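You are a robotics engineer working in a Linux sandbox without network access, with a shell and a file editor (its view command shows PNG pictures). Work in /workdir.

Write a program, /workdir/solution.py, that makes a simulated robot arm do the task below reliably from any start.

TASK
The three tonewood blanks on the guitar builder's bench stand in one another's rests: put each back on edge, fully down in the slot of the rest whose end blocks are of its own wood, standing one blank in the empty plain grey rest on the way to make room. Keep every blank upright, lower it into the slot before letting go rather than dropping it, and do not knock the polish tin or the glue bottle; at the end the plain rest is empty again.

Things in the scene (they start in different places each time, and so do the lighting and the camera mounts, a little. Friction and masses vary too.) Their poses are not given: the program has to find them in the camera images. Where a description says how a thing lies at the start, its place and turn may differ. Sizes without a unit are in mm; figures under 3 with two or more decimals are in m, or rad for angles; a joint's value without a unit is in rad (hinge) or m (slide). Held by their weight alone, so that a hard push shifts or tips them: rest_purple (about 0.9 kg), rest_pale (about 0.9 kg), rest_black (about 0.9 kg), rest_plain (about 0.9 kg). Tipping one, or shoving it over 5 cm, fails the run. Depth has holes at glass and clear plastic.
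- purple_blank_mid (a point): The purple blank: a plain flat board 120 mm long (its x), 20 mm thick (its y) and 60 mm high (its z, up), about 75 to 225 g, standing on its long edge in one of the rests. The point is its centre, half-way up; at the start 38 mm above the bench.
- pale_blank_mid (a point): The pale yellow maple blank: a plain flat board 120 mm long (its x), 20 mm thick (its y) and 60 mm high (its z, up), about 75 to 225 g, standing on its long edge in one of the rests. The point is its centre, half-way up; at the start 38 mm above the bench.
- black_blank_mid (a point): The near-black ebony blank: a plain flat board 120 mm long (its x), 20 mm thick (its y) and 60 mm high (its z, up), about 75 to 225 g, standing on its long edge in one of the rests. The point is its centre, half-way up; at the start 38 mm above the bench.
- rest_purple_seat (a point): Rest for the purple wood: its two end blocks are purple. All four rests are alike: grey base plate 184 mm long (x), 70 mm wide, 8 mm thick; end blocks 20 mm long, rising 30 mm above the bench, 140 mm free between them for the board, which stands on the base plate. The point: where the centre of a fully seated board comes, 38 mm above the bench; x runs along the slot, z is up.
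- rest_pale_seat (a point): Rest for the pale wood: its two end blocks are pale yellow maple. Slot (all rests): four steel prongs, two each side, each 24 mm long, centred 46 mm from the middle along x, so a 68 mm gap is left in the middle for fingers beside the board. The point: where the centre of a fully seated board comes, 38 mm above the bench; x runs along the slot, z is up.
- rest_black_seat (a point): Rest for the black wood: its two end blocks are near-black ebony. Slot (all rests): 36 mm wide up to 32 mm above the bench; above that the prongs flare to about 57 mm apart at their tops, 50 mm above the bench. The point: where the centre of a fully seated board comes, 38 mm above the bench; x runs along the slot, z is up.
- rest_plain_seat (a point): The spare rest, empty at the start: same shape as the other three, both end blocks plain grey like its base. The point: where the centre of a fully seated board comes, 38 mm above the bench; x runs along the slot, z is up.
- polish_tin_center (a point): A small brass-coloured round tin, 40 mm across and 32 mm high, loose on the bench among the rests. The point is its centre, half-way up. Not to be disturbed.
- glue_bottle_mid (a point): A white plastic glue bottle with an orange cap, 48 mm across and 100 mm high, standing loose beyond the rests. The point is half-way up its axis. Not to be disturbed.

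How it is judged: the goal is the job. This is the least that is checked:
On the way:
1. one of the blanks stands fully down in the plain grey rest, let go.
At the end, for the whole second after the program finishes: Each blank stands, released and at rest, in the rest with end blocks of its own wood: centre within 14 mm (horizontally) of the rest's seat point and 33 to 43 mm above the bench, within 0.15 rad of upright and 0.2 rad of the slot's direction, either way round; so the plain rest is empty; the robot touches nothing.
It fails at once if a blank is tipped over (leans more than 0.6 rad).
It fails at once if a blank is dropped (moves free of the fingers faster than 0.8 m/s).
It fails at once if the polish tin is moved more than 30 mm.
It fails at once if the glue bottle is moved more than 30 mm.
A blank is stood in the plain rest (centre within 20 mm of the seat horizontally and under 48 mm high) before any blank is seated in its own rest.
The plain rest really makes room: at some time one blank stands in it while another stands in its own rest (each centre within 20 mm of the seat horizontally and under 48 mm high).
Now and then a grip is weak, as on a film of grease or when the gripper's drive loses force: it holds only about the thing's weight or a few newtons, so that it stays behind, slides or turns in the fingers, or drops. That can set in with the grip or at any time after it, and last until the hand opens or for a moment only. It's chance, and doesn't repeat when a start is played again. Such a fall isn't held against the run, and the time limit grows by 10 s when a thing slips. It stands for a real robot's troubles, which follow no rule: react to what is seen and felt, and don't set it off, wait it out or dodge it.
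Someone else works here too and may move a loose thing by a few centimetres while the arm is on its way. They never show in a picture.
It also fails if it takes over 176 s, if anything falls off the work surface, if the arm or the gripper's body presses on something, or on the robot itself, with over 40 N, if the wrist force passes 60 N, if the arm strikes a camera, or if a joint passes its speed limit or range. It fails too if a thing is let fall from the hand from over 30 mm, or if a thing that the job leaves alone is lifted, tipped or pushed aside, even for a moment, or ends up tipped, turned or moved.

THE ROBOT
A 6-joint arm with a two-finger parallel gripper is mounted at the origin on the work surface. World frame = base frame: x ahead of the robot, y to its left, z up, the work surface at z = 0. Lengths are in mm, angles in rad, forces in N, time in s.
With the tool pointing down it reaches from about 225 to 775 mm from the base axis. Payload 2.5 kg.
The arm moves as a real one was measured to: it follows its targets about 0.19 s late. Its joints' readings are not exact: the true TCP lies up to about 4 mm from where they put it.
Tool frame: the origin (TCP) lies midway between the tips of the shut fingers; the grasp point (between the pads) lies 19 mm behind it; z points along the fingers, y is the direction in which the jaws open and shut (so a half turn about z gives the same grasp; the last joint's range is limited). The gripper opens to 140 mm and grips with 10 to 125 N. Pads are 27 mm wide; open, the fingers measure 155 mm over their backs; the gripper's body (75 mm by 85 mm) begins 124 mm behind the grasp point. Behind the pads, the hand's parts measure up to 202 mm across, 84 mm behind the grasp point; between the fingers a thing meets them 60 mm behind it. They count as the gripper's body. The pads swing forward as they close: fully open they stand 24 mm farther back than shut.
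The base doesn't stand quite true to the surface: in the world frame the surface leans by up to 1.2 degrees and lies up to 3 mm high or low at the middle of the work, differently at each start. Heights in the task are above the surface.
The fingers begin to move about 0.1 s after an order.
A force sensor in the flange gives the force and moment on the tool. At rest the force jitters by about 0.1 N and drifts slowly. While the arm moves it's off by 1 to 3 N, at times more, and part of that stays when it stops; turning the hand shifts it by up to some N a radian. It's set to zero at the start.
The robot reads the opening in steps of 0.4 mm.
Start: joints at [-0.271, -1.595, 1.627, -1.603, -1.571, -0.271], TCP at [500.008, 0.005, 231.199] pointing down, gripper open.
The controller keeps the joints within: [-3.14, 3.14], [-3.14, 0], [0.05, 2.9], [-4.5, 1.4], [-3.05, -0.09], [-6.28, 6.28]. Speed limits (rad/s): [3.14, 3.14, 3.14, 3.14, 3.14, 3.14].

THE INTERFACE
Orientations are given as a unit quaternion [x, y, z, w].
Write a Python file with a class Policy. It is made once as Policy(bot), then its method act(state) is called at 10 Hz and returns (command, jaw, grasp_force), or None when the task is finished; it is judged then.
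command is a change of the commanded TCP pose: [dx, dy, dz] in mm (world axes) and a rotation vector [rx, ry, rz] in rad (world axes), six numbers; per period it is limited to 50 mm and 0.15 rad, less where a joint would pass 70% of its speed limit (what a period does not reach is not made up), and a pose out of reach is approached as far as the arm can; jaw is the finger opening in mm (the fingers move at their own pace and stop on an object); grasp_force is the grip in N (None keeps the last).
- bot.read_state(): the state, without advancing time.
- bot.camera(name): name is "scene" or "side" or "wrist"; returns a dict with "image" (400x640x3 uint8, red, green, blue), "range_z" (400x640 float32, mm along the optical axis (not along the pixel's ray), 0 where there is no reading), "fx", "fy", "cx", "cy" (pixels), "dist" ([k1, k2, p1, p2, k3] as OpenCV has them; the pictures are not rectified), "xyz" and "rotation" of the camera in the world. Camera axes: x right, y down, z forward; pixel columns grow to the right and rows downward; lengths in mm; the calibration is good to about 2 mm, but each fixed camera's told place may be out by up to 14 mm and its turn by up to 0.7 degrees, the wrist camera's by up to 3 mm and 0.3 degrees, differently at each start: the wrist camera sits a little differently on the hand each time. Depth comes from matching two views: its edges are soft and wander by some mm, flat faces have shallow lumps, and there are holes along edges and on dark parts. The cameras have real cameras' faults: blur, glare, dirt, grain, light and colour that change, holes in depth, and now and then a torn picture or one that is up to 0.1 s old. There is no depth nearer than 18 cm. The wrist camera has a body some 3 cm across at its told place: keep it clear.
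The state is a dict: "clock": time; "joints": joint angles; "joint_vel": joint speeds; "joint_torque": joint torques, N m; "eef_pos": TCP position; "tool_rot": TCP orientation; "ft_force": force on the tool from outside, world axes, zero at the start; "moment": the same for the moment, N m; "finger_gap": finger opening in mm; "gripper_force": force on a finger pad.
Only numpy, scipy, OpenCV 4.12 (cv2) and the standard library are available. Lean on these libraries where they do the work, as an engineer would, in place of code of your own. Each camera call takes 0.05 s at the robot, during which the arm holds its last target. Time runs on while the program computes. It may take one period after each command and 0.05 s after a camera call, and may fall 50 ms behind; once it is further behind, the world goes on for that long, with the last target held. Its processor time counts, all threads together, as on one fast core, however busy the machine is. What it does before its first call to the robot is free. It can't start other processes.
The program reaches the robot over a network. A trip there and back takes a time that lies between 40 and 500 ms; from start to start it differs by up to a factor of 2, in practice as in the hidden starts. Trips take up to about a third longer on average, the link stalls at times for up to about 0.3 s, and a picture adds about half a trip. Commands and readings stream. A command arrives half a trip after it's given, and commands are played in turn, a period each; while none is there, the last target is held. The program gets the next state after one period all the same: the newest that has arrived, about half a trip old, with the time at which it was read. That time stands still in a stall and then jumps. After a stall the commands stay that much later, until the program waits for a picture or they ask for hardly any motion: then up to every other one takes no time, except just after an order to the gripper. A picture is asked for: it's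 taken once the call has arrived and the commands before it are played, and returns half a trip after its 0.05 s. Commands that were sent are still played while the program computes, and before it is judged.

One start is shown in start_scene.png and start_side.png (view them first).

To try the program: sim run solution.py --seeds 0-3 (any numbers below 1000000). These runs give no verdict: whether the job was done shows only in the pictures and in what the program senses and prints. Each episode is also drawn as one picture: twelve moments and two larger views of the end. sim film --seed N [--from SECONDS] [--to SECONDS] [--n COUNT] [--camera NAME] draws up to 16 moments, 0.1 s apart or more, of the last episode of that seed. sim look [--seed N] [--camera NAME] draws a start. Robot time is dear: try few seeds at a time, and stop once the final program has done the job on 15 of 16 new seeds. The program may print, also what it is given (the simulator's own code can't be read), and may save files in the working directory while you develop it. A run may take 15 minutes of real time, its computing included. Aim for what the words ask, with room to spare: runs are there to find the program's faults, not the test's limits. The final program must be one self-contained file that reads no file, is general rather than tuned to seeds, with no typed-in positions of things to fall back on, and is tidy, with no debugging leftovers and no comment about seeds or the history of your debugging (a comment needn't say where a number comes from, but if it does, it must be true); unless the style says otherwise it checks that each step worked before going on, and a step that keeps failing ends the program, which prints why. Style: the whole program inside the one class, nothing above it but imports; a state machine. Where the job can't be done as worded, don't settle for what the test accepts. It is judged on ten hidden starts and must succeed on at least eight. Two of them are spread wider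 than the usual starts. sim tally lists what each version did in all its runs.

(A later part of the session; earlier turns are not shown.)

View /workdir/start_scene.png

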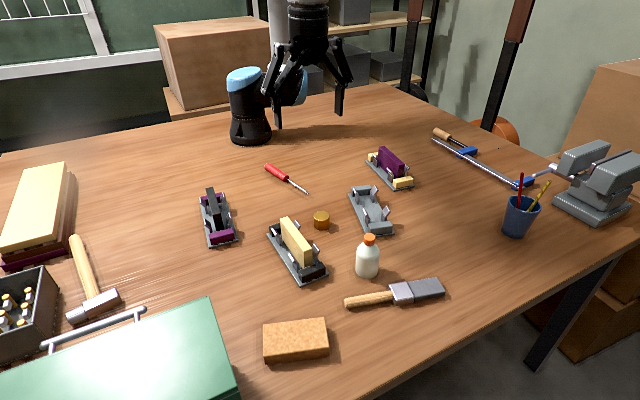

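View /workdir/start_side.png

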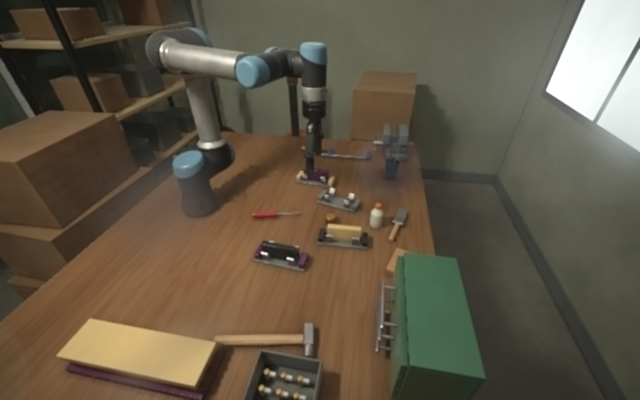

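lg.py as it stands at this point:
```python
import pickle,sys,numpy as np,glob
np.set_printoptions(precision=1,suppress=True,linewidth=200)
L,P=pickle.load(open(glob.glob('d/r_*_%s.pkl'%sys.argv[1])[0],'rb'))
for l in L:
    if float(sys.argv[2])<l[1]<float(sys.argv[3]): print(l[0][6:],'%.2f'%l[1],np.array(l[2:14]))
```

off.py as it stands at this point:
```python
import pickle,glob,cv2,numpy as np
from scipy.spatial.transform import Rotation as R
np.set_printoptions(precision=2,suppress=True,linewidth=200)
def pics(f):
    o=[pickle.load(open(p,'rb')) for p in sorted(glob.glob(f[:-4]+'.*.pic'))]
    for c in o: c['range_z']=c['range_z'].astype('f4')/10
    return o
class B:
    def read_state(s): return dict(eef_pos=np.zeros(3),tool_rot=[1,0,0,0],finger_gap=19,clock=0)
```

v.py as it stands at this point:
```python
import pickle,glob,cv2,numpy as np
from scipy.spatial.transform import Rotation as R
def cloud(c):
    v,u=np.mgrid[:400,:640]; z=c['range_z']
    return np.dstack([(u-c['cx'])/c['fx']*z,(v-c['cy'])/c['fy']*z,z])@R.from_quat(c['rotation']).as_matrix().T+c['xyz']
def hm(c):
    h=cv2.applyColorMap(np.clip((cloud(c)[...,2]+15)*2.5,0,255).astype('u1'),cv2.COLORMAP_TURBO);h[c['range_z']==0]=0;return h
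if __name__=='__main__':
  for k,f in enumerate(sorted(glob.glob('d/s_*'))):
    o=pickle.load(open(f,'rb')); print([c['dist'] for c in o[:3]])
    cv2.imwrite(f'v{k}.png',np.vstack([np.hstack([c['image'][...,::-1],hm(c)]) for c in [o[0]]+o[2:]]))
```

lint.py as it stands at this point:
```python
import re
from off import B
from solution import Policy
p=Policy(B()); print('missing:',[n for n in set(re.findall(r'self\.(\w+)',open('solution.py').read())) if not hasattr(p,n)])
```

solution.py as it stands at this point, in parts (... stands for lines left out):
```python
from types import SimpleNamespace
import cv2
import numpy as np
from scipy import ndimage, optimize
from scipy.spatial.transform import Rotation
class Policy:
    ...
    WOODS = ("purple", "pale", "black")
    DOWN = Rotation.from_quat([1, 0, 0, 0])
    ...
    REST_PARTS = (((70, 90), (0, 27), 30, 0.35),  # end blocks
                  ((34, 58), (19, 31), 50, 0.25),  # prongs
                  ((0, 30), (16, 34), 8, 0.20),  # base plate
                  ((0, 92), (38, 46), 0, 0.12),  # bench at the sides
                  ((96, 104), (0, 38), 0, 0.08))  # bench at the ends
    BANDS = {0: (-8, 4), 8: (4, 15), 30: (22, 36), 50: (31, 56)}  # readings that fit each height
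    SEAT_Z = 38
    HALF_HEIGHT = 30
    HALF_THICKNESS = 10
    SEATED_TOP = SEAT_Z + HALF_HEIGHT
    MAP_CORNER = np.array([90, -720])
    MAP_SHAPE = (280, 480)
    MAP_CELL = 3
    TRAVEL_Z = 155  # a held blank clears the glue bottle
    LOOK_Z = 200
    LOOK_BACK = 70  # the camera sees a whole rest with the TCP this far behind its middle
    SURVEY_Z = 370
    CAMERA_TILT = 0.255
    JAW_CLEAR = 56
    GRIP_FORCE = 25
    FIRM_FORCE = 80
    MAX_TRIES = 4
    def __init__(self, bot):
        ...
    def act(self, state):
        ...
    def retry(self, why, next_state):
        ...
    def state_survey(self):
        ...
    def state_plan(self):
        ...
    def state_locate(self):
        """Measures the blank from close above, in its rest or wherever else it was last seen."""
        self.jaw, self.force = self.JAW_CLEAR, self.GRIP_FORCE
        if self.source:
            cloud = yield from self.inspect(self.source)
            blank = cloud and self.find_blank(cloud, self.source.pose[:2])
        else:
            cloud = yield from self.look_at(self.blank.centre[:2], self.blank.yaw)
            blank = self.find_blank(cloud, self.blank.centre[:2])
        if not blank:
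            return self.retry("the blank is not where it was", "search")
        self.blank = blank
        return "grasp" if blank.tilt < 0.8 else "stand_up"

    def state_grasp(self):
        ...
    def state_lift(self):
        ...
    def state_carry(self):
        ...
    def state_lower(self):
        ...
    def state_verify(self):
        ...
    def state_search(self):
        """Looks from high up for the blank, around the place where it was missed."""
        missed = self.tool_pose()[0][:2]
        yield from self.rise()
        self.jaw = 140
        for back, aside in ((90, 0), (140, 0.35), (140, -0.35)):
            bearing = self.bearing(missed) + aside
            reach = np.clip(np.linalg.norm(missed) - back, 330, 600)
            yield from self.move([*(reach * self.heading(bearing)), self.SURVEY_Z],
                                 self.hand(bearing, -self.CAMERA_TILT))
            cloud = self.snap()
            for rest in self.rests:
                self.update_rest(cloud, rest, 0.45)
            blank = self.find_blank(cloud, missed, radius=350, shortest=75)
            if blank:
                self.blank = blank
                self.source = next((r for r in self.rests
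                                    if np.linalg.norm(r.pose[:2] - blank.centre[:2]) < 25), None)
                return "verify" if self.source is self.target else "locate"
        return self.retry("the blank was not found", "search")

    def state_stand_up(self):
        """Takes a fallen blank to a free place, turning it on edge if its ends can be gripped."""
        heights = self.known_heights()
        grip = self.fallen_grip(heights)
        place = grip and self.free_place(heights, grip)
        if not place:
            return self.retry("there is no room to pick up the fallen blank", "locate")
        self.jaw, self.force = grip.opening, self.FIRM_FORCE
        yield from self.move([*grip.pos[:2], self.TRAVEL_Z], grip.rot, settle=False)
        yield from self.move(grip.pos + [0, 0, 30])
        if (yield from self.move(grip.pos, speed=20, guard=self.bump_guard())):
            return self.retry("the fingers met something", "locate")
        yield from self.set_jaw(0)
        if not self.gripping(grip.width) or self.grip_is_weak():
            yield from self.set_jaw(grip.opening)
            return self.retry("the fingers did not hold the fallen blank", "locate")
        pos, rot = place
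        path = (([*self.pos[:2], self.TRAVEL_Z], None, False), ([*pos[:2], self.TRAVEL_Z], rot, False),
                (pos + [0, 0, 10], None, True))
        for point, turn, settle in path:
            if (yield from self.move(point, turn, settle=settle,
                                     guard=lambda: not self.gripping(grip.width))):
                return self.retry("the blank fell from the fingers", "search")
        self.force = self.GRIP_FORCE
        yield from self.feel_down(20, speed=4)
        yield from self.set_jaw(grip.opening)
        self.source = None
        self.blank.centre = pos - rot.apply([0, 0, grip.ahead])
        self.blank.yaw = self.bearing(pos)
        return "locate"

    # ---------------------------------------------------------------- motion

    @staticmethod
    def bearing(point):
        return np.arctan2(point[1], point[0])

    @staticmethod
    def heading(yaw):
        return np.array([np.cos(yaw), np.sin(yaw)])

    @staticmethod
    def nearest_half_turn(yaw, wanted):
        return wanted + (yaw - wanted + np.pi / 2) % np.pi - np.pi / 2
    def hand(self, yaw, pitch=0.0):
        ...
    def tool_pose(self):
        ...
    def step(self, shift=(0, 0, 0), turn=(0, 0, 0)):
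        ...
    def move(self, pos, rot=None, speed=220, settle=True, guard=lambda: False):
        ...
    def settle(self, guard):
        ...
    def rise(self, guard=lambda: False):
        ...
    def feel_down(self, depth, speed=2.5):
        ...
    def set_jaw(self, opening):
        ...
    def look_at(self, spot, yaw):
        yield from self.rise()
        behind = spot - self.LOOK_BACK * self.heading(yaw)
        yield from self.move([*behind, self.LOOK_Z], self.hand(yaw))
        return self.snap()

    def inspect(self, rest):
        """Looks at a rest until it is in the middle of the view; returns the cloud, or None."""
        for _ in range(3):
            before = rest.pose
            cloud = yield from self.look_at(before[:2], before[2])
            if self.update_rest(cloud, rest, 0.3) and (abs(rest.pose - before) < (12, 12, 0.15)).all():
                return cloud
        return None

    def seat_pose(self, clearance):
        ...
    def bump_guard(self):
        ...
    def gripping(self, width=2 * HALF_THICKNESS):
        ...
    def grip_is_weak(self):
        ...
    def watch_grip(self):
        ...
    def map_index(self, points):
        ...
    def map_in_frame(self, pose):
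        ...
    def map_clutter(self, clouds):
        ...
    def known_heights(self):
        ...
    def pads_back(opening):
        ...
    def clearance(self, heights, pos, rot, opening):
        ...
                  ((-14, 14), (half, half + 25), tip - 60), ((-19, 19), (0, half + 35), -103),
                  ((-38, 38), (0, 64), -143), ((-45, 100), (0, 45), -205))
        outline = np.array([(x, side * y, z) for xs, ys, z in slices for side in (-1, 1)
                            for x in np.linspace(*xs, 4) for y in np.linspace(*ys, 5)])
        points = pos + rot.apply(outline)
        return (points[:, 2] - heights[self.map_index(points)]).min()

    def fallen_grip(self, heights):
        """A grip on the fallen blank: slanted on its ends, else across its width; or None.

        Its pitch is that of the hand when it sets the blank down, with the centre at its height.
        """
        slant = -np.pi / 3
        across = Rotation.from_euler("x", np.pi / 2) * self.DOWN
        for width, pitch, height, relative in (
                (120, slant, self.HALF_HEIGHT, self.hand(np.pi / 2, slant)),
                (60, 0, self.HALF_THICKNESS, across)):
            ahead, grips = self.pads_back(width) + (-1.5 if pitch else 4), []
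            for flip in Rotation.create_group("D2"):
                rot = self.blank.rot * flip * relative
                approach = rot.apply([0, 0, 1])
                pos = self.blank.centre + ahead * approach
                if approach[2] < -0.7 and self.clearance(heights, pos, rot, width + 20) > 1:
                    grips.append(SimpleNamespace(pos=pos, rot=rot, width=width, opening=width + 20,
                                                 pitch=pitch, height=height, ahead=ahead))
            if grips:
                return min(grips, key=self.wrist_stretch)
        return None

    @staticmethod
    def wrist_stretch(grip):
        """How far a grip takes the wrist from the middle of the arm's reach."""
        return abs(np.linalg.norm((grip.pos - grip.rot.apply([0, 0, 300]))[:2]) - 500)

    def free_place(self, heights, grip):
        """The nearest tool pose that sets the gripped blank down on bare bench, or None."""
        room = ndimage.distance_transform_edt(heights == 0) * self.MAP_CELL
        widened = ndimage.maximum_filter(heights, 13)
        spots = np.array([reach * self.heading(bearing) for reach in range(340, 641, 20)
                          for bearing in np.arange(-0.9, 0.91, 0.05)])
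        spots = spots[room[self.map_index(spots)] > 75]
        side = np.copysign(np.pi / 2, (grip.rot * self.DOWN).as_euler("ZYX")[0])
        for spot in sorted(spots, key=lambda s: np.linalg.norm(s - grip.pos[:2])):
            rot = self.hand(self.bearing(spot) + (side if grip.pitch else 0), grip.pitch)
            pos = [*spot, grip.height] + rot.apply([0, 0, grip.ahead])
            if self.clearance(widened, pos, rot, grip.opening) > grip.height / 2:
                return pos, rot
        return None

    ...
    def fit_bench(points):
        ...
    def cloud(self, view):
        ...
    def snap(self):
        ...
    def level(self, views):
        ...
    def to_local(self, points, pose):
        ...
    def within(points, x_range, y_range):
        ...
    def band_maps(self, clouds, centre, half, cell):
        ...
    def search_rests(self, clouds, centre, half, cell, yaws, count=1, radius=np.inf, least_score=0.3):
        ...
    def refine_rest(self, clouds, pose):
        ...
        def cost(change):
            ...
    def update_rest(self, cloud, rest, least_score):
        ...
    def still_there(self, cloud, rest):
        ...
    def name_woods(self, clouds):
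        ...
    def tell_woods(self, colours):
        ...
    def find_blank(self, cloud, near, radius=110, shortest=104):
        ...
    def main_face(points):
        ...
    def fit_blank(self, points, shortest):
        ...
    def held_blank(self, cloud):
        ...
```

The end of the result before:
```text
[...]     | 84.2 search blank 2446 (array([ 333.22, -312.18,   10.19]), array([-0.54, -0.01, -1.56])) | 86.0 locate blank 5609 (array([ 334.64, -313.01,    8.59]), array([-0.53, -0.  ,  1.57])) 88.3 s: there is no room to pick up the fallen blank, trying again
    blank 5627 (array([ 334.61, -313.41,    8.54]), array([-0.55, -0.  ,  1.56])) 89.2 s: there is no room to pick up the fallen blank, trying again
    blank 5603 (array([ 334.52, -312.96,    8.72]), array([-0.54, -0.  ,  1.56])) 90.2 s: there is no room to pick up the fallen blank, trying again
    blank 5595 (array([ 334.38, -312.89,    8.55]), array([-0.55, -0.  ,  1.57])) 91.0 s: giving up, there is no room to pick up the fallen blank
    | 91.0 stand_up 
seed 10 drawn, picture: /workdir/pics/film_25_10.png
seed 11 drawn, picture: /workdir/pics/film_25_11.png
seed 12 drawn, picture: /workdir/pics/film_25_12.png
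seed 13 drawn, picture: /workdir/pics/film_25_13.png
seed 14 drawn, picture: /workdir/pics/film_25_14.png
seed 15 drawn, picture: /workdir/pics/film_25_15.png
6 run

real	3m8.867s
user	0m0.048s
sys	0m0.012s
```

```bash
cd /workdir; python3 lg.py 124 23.5 35.2 | awk 'NR%2==0'; sim film --seed 11 --from 24.5 --to 35.5 --n 16 --camera scene
```

```text
stand_up 23.67 [ 618.8 -186.1   26.7  619.1 -186.1   72.6   -1.5   -0.2   -0.2  139.8    0.   140. ]
stand_up 23.87 [ 618.8 -186.1   26.7  618.8 -185.8   40.4   -1.2    0.5   -0.2  139.8    0.   140. ]
stand_up 24.07 [ 618.8 -186.1   26.7  618.7 -185.8   28.7   -0.5    0.    -0.7  139.8    0.   140. ]
stand_up 24.27 [ 618.8 -186.1   26.4  618.7 -185.8   26.9   -1.    -0.3   -0.2  139.8    0.   140. ]
stand_up 24.47 [ 618.8 -186.1   24.1  618.7 -185.8   26.7   -1.3    0.     0.1  139.8    0.   140. ]
stand_up 24.67 [ 618.8 -186.1   20.   618.7 -185.8   25.9   -1.7   -0.4   -0.   139.8    0.   140. ]
stand_up 24.87 [ 618.8 -186.1   14.6  618.7 -185.8   23.3   -1.5   -0.9   -0.2  139.8    0.   140. ]
stand_up 25.07 [ 618.8 -186.1    8.8  618.7 -185.8   18.9   -0.7   -0.1   -0.6  139.8    0.   140. ]
stand_up 25.27 [ 618.8 -186.1    3.3  618.7 -185.8   13.5   -1.    -1.2    0.2  139.8    0.   140. ]
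stand_up 25.47 [ 618.8 -186.1   -0.8  618.7 -185.8    7.8   -1.7   -0.4   -0.1  139.8    0.   140. ]
stand_up 25.67 [ 618.8 -186.1   -3.   618.7 -185.8    2.7   -1.2    0.1    0.1  139.8    0.   140. ]
stand_up 25.87 [ 618.8 -186.1   -3.3  618.7 -185.8   -1.    -0.9   -0.4    0.2  139.8    0.   140. ]
stand_up 26.07 [ 618.8 -186.1   -3.3  618.7 -185.8   -2.9   -1.1   -0.4    0.1  139.8    0.     0. ]
stand_up 26.27 [ 618.8 -186.1   -3.3  618.7 -185.8   -3.3   -1.    -0.5    0.   137.6    0.     0. ]
stand_up 26.47 [ 618.8 -186.1   -3.3  619.2 -186.3   -2.1   -0.6   -3.2   15.1  115.7   92.     0. ]
stand_up 26.67 [ 618.8 -186.1    1.5  619.2 -186.3   -2.1   -0.5   -3.3   15.   115.7   92.     0. ]
stand_up 26.87 [ 618.8 -186.1   36.3  619.1 -186.2   -1.9    0.2   -1.7    4.6  115.7   91.2    0. ]
stand_up 27.07 [ 618.8 -186.1   89.6  618.5 -185.7    8.7   -0.9   -1.4   -3.5  115.7   91.6    0. ]
stand_up 27.27 [ 618.8 -186.1  136.5  618.9 -186.    45.7   -0.5   -0.2   -3.6  115.7   91.6    0. ]
stand_up 27.47 [ 618.8 -186.1  155.   619.3 -186.3   96.    -1.9   -0.    -2.8  115.7   91.6    0. ]
stand_up 27.67 [ 614.6 -185.4  155.   619.3 -186.3  136.6   -1.5   -1.2   -1.4  115.7   91.6    0. ]
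stand_up 27.87 [ 602.3 -183.4  155.   618.1 -185.9  152.     0.1   -0.5   -1.6  115.7   91.6    0. ]
stand_up 28.07 [ 582.7 -180.2  155.   612.2 -185.   154.3   -1.2   -0.5   -1.   115.7   91.5    0. ]
stand_up 28.27 [ 557.  -176.   155.   599.  -182.9  154.7   -1.3    0.2   -1.8  115.7   91.6    0. ]
stand_up 28.47 [ 526.8 -171.   155.   578.7 -179.4  154.9   -1.9    1.2   -2.7  115.7   91.6    0. ]
stand_up 28.67 [ 494.  -165.7  155.   552.4 -174.8  154.7   -2.     0.8   -1.6  115.7   91.7    0. ]
stand_up 28.87 [ 460.7 -160.2  155.   521.8 -169.4  154.1   -0.5    0.5   -1.5  115.7   91.7    0. ]
stand_up 29.07 [ 429.  -155.1  155.   488.8 -163.8  153.3   -0.6    4.3   -2.1  115.7   91.7    0. ]
stand_up 29.27 [ 400.8 -150.5  155.   455.3 -158.4  152.7    0.9    4.4   -1.9  115.7   91.7    0. ]
stand_up 29.47 [ 377.9 -146.7  155.   423.6 -153.4  152.5    0.9    5.    -2.5  115.7   91.7    0. ]
stand_up 29.67 [ 361.8 -144.1  155.   396.2 -149.2  153.    -0.7    5.4   -3.1  119.    20.     0. ]
stand_up 29.87 [ 353.5 -142.7  155.   374.9 -145.8  153.6   -0.1    6.1   -2.3  114.9  100.     0. ]
stand_up 30.07 [ 352.5 -142.6  150.3  360.7 -143.5  154.2   -1.3    5.    -4.   114.9  100.     0. ]
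stand_up 30.27 [ 352.5 -142.6  117.2  354.1 -142.4  154.2   -0.3    5.6   -4.2  114.9  100.     0. ]
stand_up 30.47 [ 352.5 -142.6   70.3  352.9 -142.2  142.8   -1.2    6.    -2.6  114.9  100.     0. ]
stand_up 30.67 [ 352.5 -142.6   37.1  353.1 -142.2  108.3   -2.     5.    -3.   114.9  100.     0. ]
stand_up 30.87 [ 352.5 -142.6   32.5  353.  -142.2   65.9   -0.7    4.6   -2.9  114.9  100.1    0. ]
stand_up 31.07 [ 352.5 -142.6   32.5  352.3 -142.2   39.5   -0.3    5.1   -4.9  114.9  100.1    0. ]
stand_up 31.27 [ 352.5 -142.6   32.5  352.7 -142.6   34.    -3.9    7.4   12.3  114.9  100.7    0. ]
stand_up 31.47 [ 352.5 -142.6   32.5  353.1 -142.9   33.8   -5.3    8.3   17.9  114.9  100.9    0. ]
stand_up 31.67 [ 352.5 -142.6   32.5  353.2 -142.9   33.8   -6.2    8.7   18.9  114.9  101.     0. ]
stand_up 31.87 [ 352.5 -142.6   32.5  353.2 -142.9   33.8   -6.1    8.9   19.1  114.9  101.     0. ]
stand_up 32.07 [ 352.5 -142.6   32.5  353.2 -142.9   33.8   -6.2    8.7   19.   114.9  101.     0. ]
stand_up 32.27 [ 352.5 -142.6   32.5  353.2 -142.9   33.8   -6.2    8.7   19.2  114.9  101.     0. ]
stand_up 32.47 [ 352.5 -142.6   32.5  353.1 -142.9   33.8   -6.3    9.    19.3  114.9  101.     0. ]
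stand_up 32.67 [ 352.5 -142.6   32.5  353.1 -142.9   33.8   -6.3    8.9   19.3  114.9  101.     0. ]
stand_up 32.87 [ 352.5 -142.6   32.5  353.1 -142.9   33.8   -6.1    8.8   19.1  114.9  101.     0. ]
stand_up 33.07 [ 352.5 -142.6   32.5  353.1 -142.9   33.8   -6.3    8.9   19.3  114.9  101.     0. ]
stand_up 33.27 [ 352.5 -142.6   32.5  353.2 -142.9   33.8   -6.1    8.9   19.2  114.9  101.     0. ]
stand_up 33.47 [ 353.2 -142.9   33.   353.1 -142.9   33.8   -6.2    8.6   19.2  114.9  101.     0. ]
stand_up 33.67 [ 353.2 -142.9   32.6  353.2 -142.9   33.7   -6.7    9.    22.   114.9  101.1  140. ]
stand_up 33.87 [ 353.2 -142.9   32.6  353.5 -143.1   33.4   -1.6    2.8   12.9  116.    80.1  140. ]
locate 34.07 [ 353.2 -142.9   46.9  352.4 -142.3   31.3   -0.3    4.9   -1.8  139.8    0.    56. ]
locate 34.27 [ 353.2 -142.9   83.2  352.3 -142.3   34.    -2.6    4.    -2.6  118.6   34.2   56. ]
locate 34.47 [ 353.2 -142.9  124.4  352.4 -142.2   52.7   -1.2    6.1   -3.8  118.6   34.1   56. ]
locate 34.67 [ 353.2 -142.9  151.3  352.9 -142.2   88.3   -1.5    5.7   -5.   118.6   34.1   56. ]
locate 34.87 [ 353.  -142.7  155.2  353.  -142.2  125.6    0.7    5.4   -3.5  118.6   34.1   56. ]
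locate 35.07 [ 351.3 -141.7  156.4  352.7 -142.2  147.6    0.     5.3   -3.   118.6   34.1   56. ]
picture: /workdir/pics/part_0_11.png
```

View /workdir/pics/part_0_11.png

```bash
cd /workdir; python3 lg.py 960 27 38 | awk 'NR%3==0'; echo; python3 lg.py 180 35 37; python3 - <<'E'
from off import *
from v import hm
r=[]
for k in('995','180'):
    o=pics(glob.glob(f'd/r_*_{k}.pkl')[0] if glob.glob(f'd/r_*_{k}.pkl') else glob.glob(f'd/r_*_{k}.01.pic')[0][:-7]+'.pkl')
    for v in ([c for c in o if c['name']=='state_search'][:1] if k=='180' else [])+[o[-1]]: r.append(np.hstack([v['image'][...,::-1],hm(v)]))
cv2.imwrite('m.png',np.vstack(r))
E
```

View /workdir/m.png

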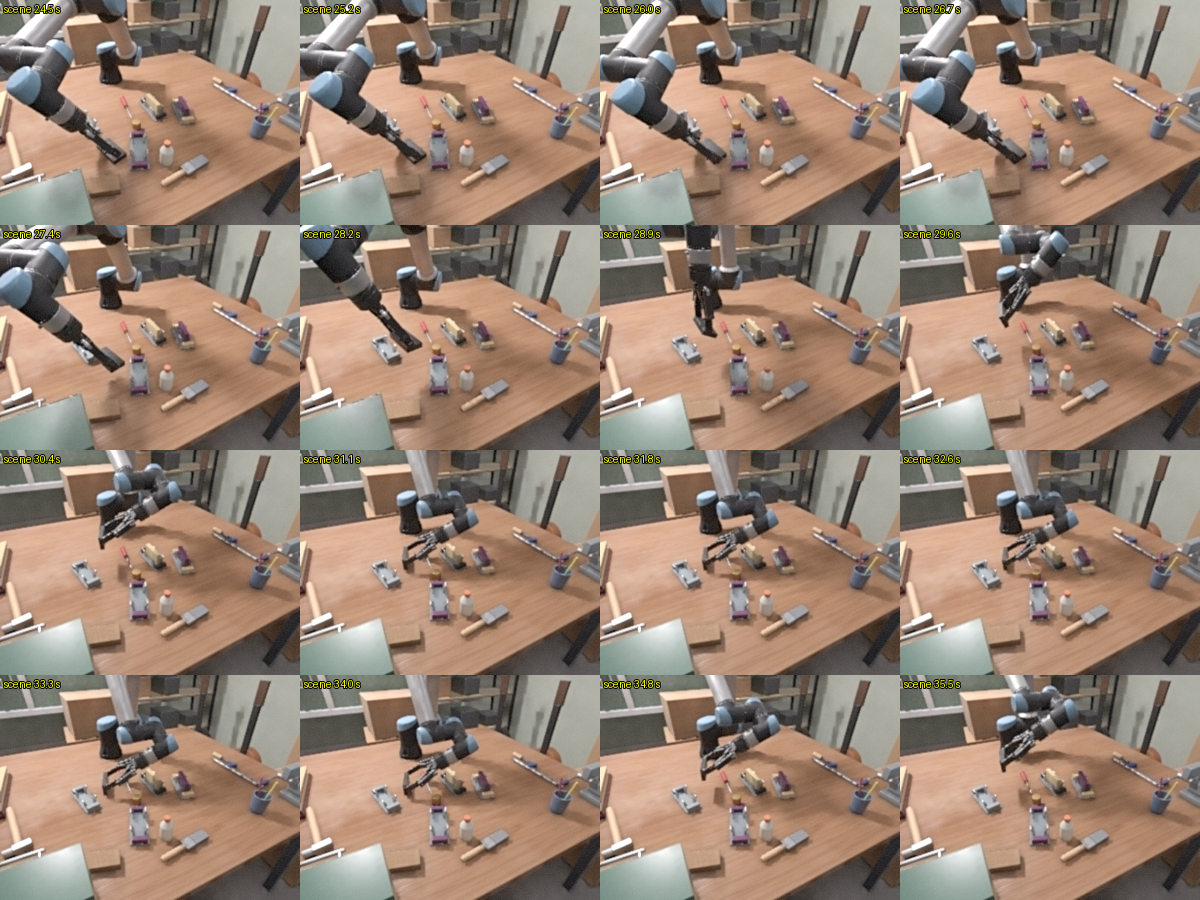

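```text
stand_up 27.26 [ 546.4 -234.2   -2.8  546.3 -233.9   -2.7    0.4   -0.5    0.2  139.8    0.     0. ]
stand_up 27.55 [ 546.4 -234.2   -2.8  546.9 -234.6   -1.5    1.1   -0.2   11.6  115.7   89.2    0. ]
stand_up 27.86 [ 546.4 -234.2    2.   546.9 -234.6   -1.5    1.    -0.1   11.6  115.7   89.2    0. ]
stand_up 28.15 [ 546.4 -234.2   62.4  546.1 -233.8    0.1    0.3   -0.1   -2.4  115.3   91.3    0. ]
stand_up 28.46 [ 546.4 -234.2  136.5  546.7 -234.    45.9    0.3   -0.8   -1.9  115.3   91.3    0. ]
stand_up 28.76 [ 545.5 -232.6  155.   547.2 -234.2  119.     0.6    1.    -0.7  115.3   91.3    0. ]
stand_up 29.06 [ 531.3 -208.1  155.   545.8 -232.7  152.1   -0.2   -0.2   -0.3  115.3   91.3    0. ]
stand_up 29.36 [ 501.7 -156.9  155.   534.9 -214.3  154.6   -0.5    0.8   -1.9  115.3   91.3    0. ]
stand_up 29.66 [ 460.   -84.7  155.   508.9 -169.7  154.6    0.5    1.2   -0.3  115.3   91.3    0. ]
stand_up 29.96 [ 410.8    0.4  155.   470.  -102.6  154.1   -0.4   -1.4   -0.2  115.3   91.3    0. ]
stand_up 30.26 [359.7  88.7 155.  422.6 -20.3 153.6  -0.5  -0.6  -2.  115.3  91.3   0. ]
stand_up 30.56 [312.4 170.5 155.  372.2  68.  153.3   0.9  -1.   -1.4 115.3  91.3   0. ]
stand_up 30.86 [274.3 236.5 155.  324.1 151.8 153.7  -1.1   0.2  -1.3 115.3  91.3   0. ]
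stand_up 31.16 [249.6 279.3 155.  283.7 221.6 154.4   0.1   0.7   0.6 115.3  91.3   0. ]
stand_up 31.46 [241.  294.1 155.  255.4 269.8 154.8  -1.    0.1   0.3 115.3  91.4   0. ]
stand_up 31.76 [241.  294.1 117.2 242.6 291.5 154.5   0.2   1.1  -0.7 115.3  91.4   0. ]
stand_up 32.06 [241.  294.1  50.4 241.5 294.2 128.   -0.9   1.4  -1.2 115.3  91.4   0. ]
stand_up 32.36 [241.  294.1  32.5 241.6 294.3  66.    0.2   2.6  -0.1 115.3  91.4   0. ]
stand_up 32.65 [241.  294.1  32.5 240.9 294.4  35.4  -0.7   0.8  -1.1 115.3  91.4   0. ]
stand_up 32.96 [241.  294.1  31.7 240.9 294.4  32.5   0.1   1.1  -0.9 115.3  91.4   0. ]
stand_up 33.26 [241.  294.1  30.5 240.9 294.4  31.9   0.3   1.2  -1.  115.3  91.4   0. ]
stand_up 33.56 [241.  294.1  29.3 240.9 294.4  30.7  -0.    1.3  -1.1 115.3  91.4   0. ]
stand_up 33.86 [241.  294.1  28.1 240.9 294.4  29.5  -0.3   0.9  -1.2 115.3  91.4   0. ]
stand_up 34.16 [241.  294.1  26.9 240.9 294.4  28.3  -0.    1.   -0.6 115.3  91.4   0. ]
stand_up 34.46 [241.  294.1  25.7 240.9 294.4  27.1   0.2   1.4  -0.7 115.3  91.4   0. ]
stand_up 34.76 [241.  294.1  24.5 240.9 294.4  25.9   0.6   0.7  -0.6 115.3  91.4   0. ]
stand_up 35.06 [241.  294.1  23.3 240.9 294.4  24.7   0.3   1.2  -0.5 115.3  91.4   0. ]
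stand_up 35.36 [241.  294.1  22.1 240.9 294.4  23.5  -0.    0.8  -0.7 115.3  91.4   0. ]
stand_up 35.66 [241.  294.1  20.9 240.9 294.4  22.3   0.3   1.   -0.4 115.3  91.4   0. ]
stand_up 35.95 [241.  294.1  19.7 240.9 294.4  21.1   0.1   0.8  -0.7 115.3  91.4   0. ]
stand_up 36.26 [241.  294.1  18.5 240.9 294.4  19.9   0.    1.3  -0.7 115.3  91.4   0. ]
stand_up 36.56 [241.  294.1  17.7 240.9 294.4  18.8   0.7   0.8   3.4 115.3  91.6 140. ]
locate 36.86 [241.  294.1  21.  240.9 294.4  17.8   0.2   0.9   0.4 138.7   0.   56. ]
locate 37.16 [241.  294.1  65.1 240.8 294.4  20.2   0.8  -0.5  -3.3 118.6  34.1  56. ]
locate 37.46 [241.  294.1 126.7 241.2 294.4  53.3  -0.5   2.3  -1.  118.6  34.   56. ]
locate 37.76 [241.  294.1 155.  241.6 294.4 111.7   0.3   1.2  -0.5 118.6  34.   56. ]

Traceback (most recent call last):
  File "/workdir/lg.py", line 3, in <module>
    L,P=pickle.load(open(glob.glob('d/r_*_%s.pkl'%sys.argv[1])[0],'rb'))
                         ~~~~~~~~~~~~~~~~~~~~~~~~~~~~~~~~~~~~~^^^
IndexError: list index out of range
```

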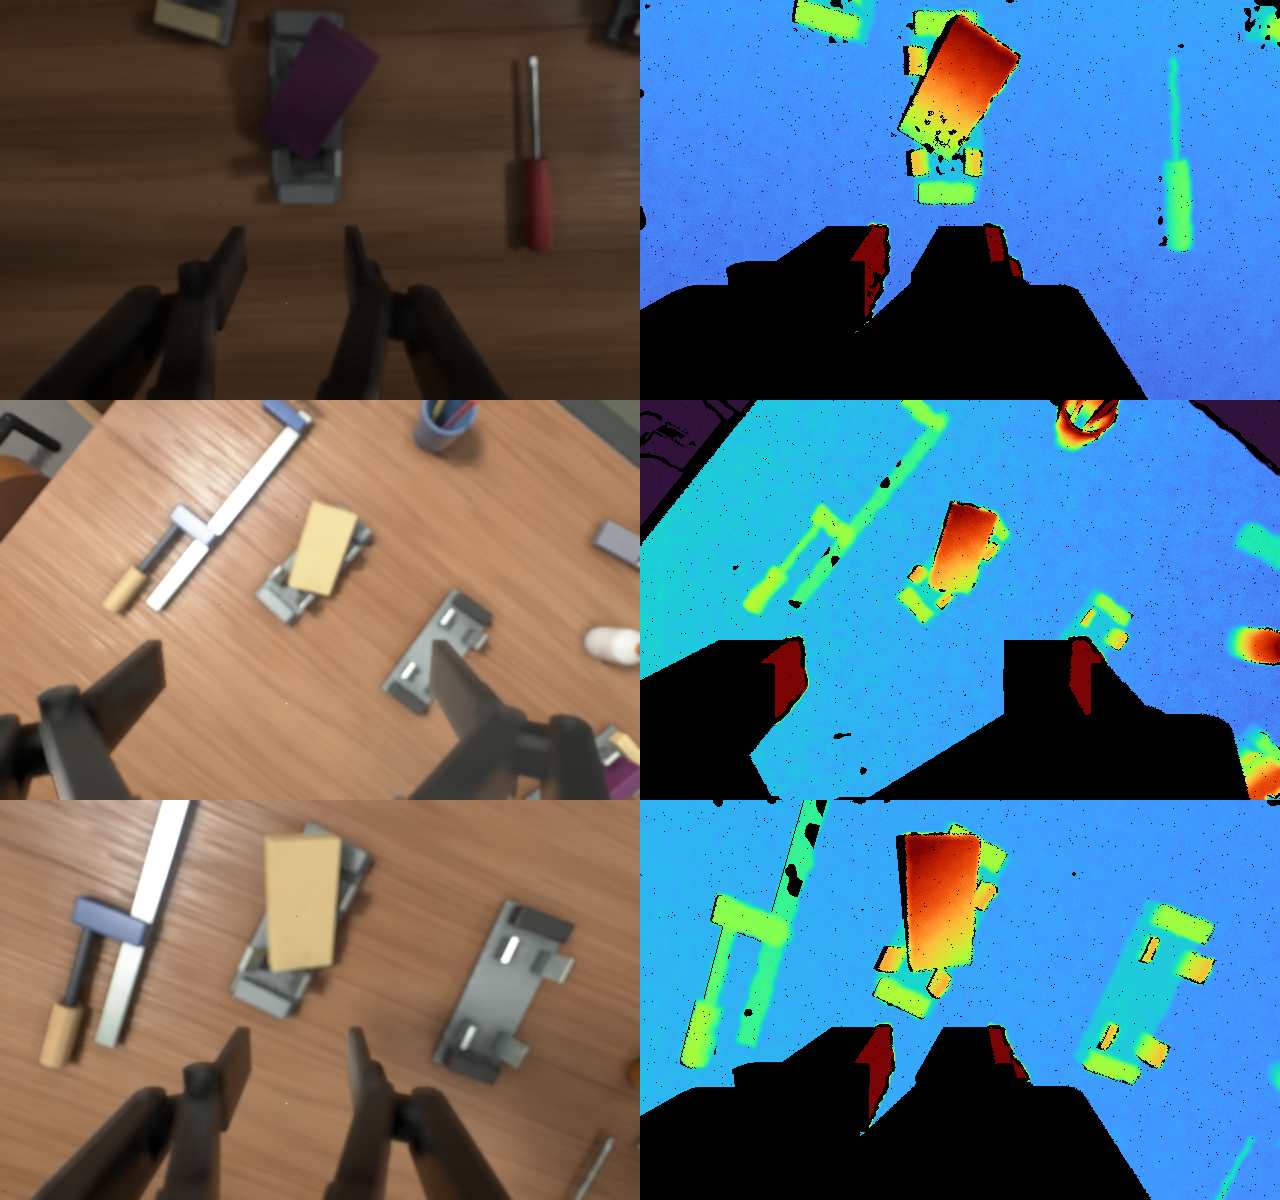

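```bash
cd /workdir; python3 - <<'E'
s=open('solution.py').read()
def rep(a,b):
    global s
    assert a in s,a; s=s.replace(a,b)
def between(a,b,new):
    global s
    i=s.index(a); j=s.index(b,i); s=s[:i]+new+s[j:]
rep('''        self.jaw, self.force = self.JAW_CLEAR, self.GRIP_FORCE
''','''        yield from self.rise()
        self.jaw, self.force = self.JAW_CLEAR, self.GRIP_FORCE
''')
rep('''return "grasp" if blank.tilt < 0.8 else "stand_up"''','''return "grasp" if blank.tilt < 0.8 else self.retry("the blank lies on its side", "stand_up")''')
rep('self.update_rest(cloud, rest, 0.45)','self.update_rest(cloud, rest, 0.3)')
between('        self.jaw, self.force = grip.opening','    # ---------------------------------------------------------------- motion','''        self.jaw, self.force = grip.opening, 2 * self.GRIP_FORCE
        start = grip.pos + 30 * grip.way_out
        yield from self.move([*start[:2], self.TRAVEL_Z], grip.rot, settle=False)
        yield from self.move(start)
        if (yield from self.move(grip.pos, speed=15, guard=self.bump_guard())):
            return self.retry("the fingers met something", "locate")
        yield from self.set_jaw(0)
        if not self.gripping(grip.width) or self.grip_is_weak():
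            yield from self.set_jaw(grip.opening)
            return self.retry("the fingers did not hold the fallen blank", "locate")
        pos, rot = place
        path = ((start, None), ([*start[:2], self.TRAVEL_Z], None), ([*pos[:2], self.TRAVEL_Z], rot))
        for point, turn in path:
            if (yield from self.move(point, turn, settle=False,
                                     guard=lambda: not self.gripping(grip.width))):
                return self.retry("the blank fell from the fingers", "search")
        yield from self.move(pos + [0, 0, 10], speed=140)
        yield from self.feel_down(25, speed=6)
        yield from self.set_jaw(grip.opening)
        self.source = None
        self.blank.centre = pos - rot.apply(grip.offset)
        self.blank.yaw = self.bearing(self.blank.centre)
        return "locate"

''')
between('    def fallen_grip','    @staticmethod\n    def wrist_stretch','''    def fallen_grip(self, heights):
        """A grip on the fallen blank: slanted on its ends, else across its width; or None.

        The grip's pitch and height are those of the hand and the blank's centre at setting down.
        """
        slant = -np.pi / 3
        across = Rotation.from_euler("x", np.pi / 2) * self.DOWN
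        kinds = [(120, slant, self.HALF_HEIGHT, self.hand(np.pi / 2, slant), 0, -3.5)]
        kinds += [(60, 0, self.HALF_THICKNESS, across, aside, 4) for aside in (0, 15, -15, 30, -30, 42, -42)]
        for width, pitch, height, relative, aside, deeper in kinds:
            offset, grips = np.array([aside, 0, self.pads_back(width) + deeper]), []
            for flip in Rotation.create_group("D2"):
                rot = self.blank.rot * flip * relative
                pos = self.blank.centre + rot.apply(offset)
                ahead, jaw_axis, approach = rot.as_matrix().T
                way_out = np.cross(jaw_axis, np.cross([0, 0, 1], jaw_axis))
                if approach[2] > -0.7 or (not pitch and ahead[:2] @ self.heading(self.blank.yaw) < 0):
                    continue
                if all(self.clearance(heights, pos + back * way_out, rot, opening) > 1
                       for back, opening in ((0, width), (0, width + 20), (12, width + 20))):
                    grips.append(SimpleNamespace(pos=pos, rot=rot, offset=offset, way_out=way_out,
                                                 width=width, opening=width + 20,
                                                 pitch=pitch, height=height))
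            if grips:
                return min(grips, key=self.wrist_stretch)
        return None

''')
rep('rot.apply([0, 0, grip.ahead])','rot.apply(grip.offset)')
open('solution.py','w').write(s)
E
python3 lint.py; rm -f d/r_*; cat solution.py tail.py inj.py > droptest.py; time sim run droptest.py --seeds 11-16
```

```text
missing: []
seed 11: ran (53.5 s, 2.52 s of it while the program computed)
  peaks (forces smoothed over 0.04 s; joint_speed as a share of its limit): {'wrist_N': 20.98, 'joint_speed': 0.54}
  printed:
    d/r_1799215827474_354.pkl
    | 0.0 survey | 5.9 plan | 7.8 locate blank 3467 (array([660.2 , -90.58,  37.74]), array([-0.4,  0. ,  0. ])) | 10.3 grasp d [0.3 2.  0. ] | 14.5 lift held [ 0.64 -1.98  6.28  0.02] | 15.2 carry 17.6 s: the blank fell from the fingers, trying again
    | 17.6 search blank 3324 (array([ 541.76, -125.08,    9.44]), array([-0.56, -0.01,  1.56])) | 19.4 locate blank 7292 (array([ 540.12, -121.4 ,    9.89]), array([-0.57, -0.  ,  1.57])) 21.6 s: the blank lies on its side, trying again
    | 21.6 stand_up | 34.6 locate blank 3193 (array([ 374.65, -138.6 ,   29.99]), array([-0.35,  0.  ,  0.  ])) | 38.7 grasp | 42.7 lift held [ 1.15 -1.87  6.26  0.01] | 43.5 carry held [ 1.15 -1.81  6.46  0.01] d [ 0.33 -0.05  0.  ] | 46.5 lower | 49.8 verify blank 3488 (array([ 411.81, -251.25,   37.75]), array([0.19, 0.  , 0.  ])) 51.9 s: black blank stands in the plain rest, [-1.4 -0.2 -0.4] mm from the seat
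    RECOVERED
    | 51.9 plan 
seed 12: ran (38.92 s, 2.3 s of it while the program computed)
  peaks (forces smoothed over 0.04 s; joint_speed as a share of its limit): {'wrist_N': 5.84, 'joint_speed': 0.33}
  printed:
    d/r_1799215827407_752.pkl
    | 0.0 survey | 6.2 plan | 7.7 locate blank 3319 (array([583.34, 281.58,  34.83]), array([-0.31,  0.  ,  0.  ])) | 9.7 grasp d [-0.12  0.39  0.  ] | 14.0 lift held [ 1.16 -0.44  5.69  0.02] | 14.8 carry 17.3 s: the blank fell from the fingers, trying again
    | 17.3 search blank 2618 (array([426.73, 191.72,  38.33]), array([-0.08, -0.02,  0.63])) | 19.7 verify blank 6278 (array([427.64, 190.3 ,  37.13]), array([-0.04,  0.02,  0.65])) 22.0 s: the blank is not fully seated, trying again
    | 22.0 locate blank 6336 (array([427.88, 190.08,  36.59]), array([-0.08, -0.02,  0.64])) | 22.8 grasp | 27.1 lift held [ 1.04 -0.69  3.31  0.05] | 27.9 carry held [ 1.   -0.54  3.74  0.05] d [0.06 2.05 0.01] | 31.1 lower | 35.0 verify blank 3351 (array([422.35, 202.95,  35.28]), array([-0.05,  0.  ,  0.  ])) 37.2 s: purple blank stands in the plain rest, [-1.4  1.1 -0.6] mm from the seat
    RECOVERED
    | 37.2 plan 
seed 13: ran (36.63 s, 2.13 s of it while the program computed)
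  peaks (forces smoothed over 0.04 s; joint_speed as a share of its limit): {'wrist_N': 5.28, 'joint_speed': 0.33}; upsets: ['rest_plain was moved 32 mm at 11.0 s']
  printed:
    d/r_1799215827437_354.pkl
    | 0.0 survey | 6.2 plan | 7.9 locate blank 3444 (array([557.46, 186.77,  35.97]), array([0.03, 0.  , 0.  ])) | 9.6 grasp d [-0.46  1.69 -0.01] | 14.0 lift held [ 0.25 -2.49  5.92  0.02] | 14.8 carry 17.2 s: the blank fell from the fingers, trying again
    | 17.2 search blank 1322 (array([607.98, 339.68,  28.47]), array([-0.16,  0.  ,  0.  ])) | 19.5 locate blank 3202 (array([606.79, 337.45,  27.94]), array([-0.16,  0.  ,  0.  ])) | 21.9 grasp | 25.6 lift held [  1.    -2.18 -18.11   0.  ] | 26.4 carry held [  0.81  -2.15 -17.68   0.01] d [-4.3  -1.8   0.01] | 29.2 lower | 32.9 verify blank 3483 (array([537.88, 413.82,  36.27]), array([-0.09,  0.  ,  0.  ])) 34.9 s: pale blank stands in the plain rest, [-1.3  2.1 -0.5] mm from the seat
    RECOVERED
    | 34.9 plan 
seed 14: ran (35.98 s, 2.16 s of it while the program computed)
  peaks (forces smoothed over 0.04 s; joint_speed as a share of its limit): {'wrist_N': 6.06, 'joint_speed': 0.23}
  printed:
    d/r_1799215827456_356.pkl
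    | 0.0 survey | 5.9 plan | 7.5 locate blank 3627 (array([ 623.52, -131.28,   37.57]), array([0.17, 0.  , 0.  ])) | 10.2 grasp d [-0.56  1.61  0.  ] | 14.4 lift held [ 0.4  -1.07  6.52  0.02] | 15.1 carry 17.3 s: the blank fell from the fingers, trying again
    | 17.3 search blank 1576 (array([ 563.67, -222.64,   30.74]), array([0.07, 0.  , 0.  ])) | 19.2 locate blank 3266 (array([ 563.21, -222.8 ,   30.27]), array([0.06, 0.  , 0.  ])) | 21.3 grasp | 25.1 lift held [ 0.74 -1.31  6.21  0.01] | 25.9 carry held [ 0.79 -1.27  6.47  0.02] d [-0.48  0.6  -0.02] | 28.9 lower | 32.2 verify blank 3505 (array([ 482.49, -317.06,   38.68]), array([-0.02,  0.  ,  0.  ])) 34.3 s: purple blank stands in the plain rest, [-1.7  0.9 -0.1] mm from the seat
    RECOVERED
    | 34.3 plan 
seed 15: ran (47.73 s, 2.44 s of it while the program computed)
  peaks (forces smoothed over 0.04 s; joint_speed as a share of its limit): {'wrist_N': 5.13, 'joint_speed': 0.36}
  printed:
    d/r_1799215875888_856.pkl
    | 0.0 survey | 6.1 plan | 7.3 locate blank 3326 (array([479.67, -61.16,  35.64]), array([0.26, 0.  , 0.  ])) | 9.6 grasp d [-0.36  1.28  0.  ] | 14.0 lift held [ 2.24  2.17 -0.7   0.02] 16.1 s: the grip did not hold at the lift, trying again
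    | 16.1 locate blank 3354 (array([479.9 , -59.33,  35.48]), array([0.27, 0.  , 0.  ])) | 18.3 grasp d [-0.07  1.66 -0.01] | 22.8 lift held [1.28 2.05 5.24 0.02] | 23.6 carry 26.1 s: the blank fell from the fingers, trying again
    | 26.1 search blank 3087 (array([ 504.82, -213.65,   38.31]), array([ 0.3 , -0.01,  0.61])) | 28.6 verify blank 6818 (array([ 506.19, -216.17,   37.02]), array([ 0.29, -0.01,  0.62])) 31.1 s: the blank is not fully seated, trying again
    | 31.1 locate blank 6858 (array([ 506.44, -216.46,   37.04]), array([ 0.29, -0.  ,  0.61])) | 32.0 grasp | 36.0 lift held [0.68 1.79 3.78 0.03] | 36.9 carry held [0.63 1.93 4.02 0.03] d [0.01 3.14 0.01] | 40.0 lower | 43.8 verify blank 3415 (array([ 494.36, -206.06,   36.03]), array([0.3, 0. , 0. ])) 45.9 s: pale blank stands in the plain rest, [-1.1  2.1 -0.7] mm from the seat
    RECOVERED
    | 45.9 plan 
seed 16: ran (34.68 s, 1.56 s of it while the program computed)
  peaks (forces smoothed over 0.04 s; joint_speed as a share of its limit): {'wrist_N': 4.93, 'joint_speed': 0.3}; upsets: ['rest_plain was moved 20 mm at 8.3 s']
  printed:
    d/r_1799215880588_181.pkl
    | 0.0 survey | 6.0 plan | 7.1 locate blank 3328 (array([476.02, 353.07,  37.76]), array([0.13, 0.  , 0.  ])) | 8.7 grasp d [-0.45  0.98  0.  ] | 12.9 lift held [ 0.24 -0.31  6.45  0.02] | 13.7 carry 15.8 s: the blank fell from the fingers, trying again
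    | 15.8 search blank 1677 (array([495.63, 287.2 ,  29.98]), array([0.13, 0.  , 0.  ])) | 17.8 locate blank 3258 (array([495.74, 289.18,  29.96]), array([0.13, 0.  , 0.  ])) | 19.9 grasp | 23.7 lift held [ 0.68 -0.34  6.07  0.01] | 24.5 carry held [ 0.62 -0.26  6.18  0.01] d [-0.97  1.01 -0.  ] | 27.4 lower | 30.9 verify blank 3363 (array([520.83, 209.09,  37.71]), array([0.37, 0.  , 0.  ])) 33.0 s: pale blank stands in the plain rest, [-0.4  0.6 -0.3] mm from the seat
    RECOVERED
    | 33.0 plan 
seed 11 drawn, picture: /workdir/pics/film_31_11.png
seed 12 drawn, picture: /workdir/pics/film_31_12.png
seed 13 drawn, picture: /workdir/pics/film_31_13.png
seed 14 drawn, picture: /workdir/pics/film_31_14.png
seed 15 drawn, picture: /workdir/pics/film_31_15.png
seed 16 drawn, picture: /workdir/pics/film_31_16.png
6 run

real	1m56.871s
user	0m0.023s
sys	0m0.015s
```

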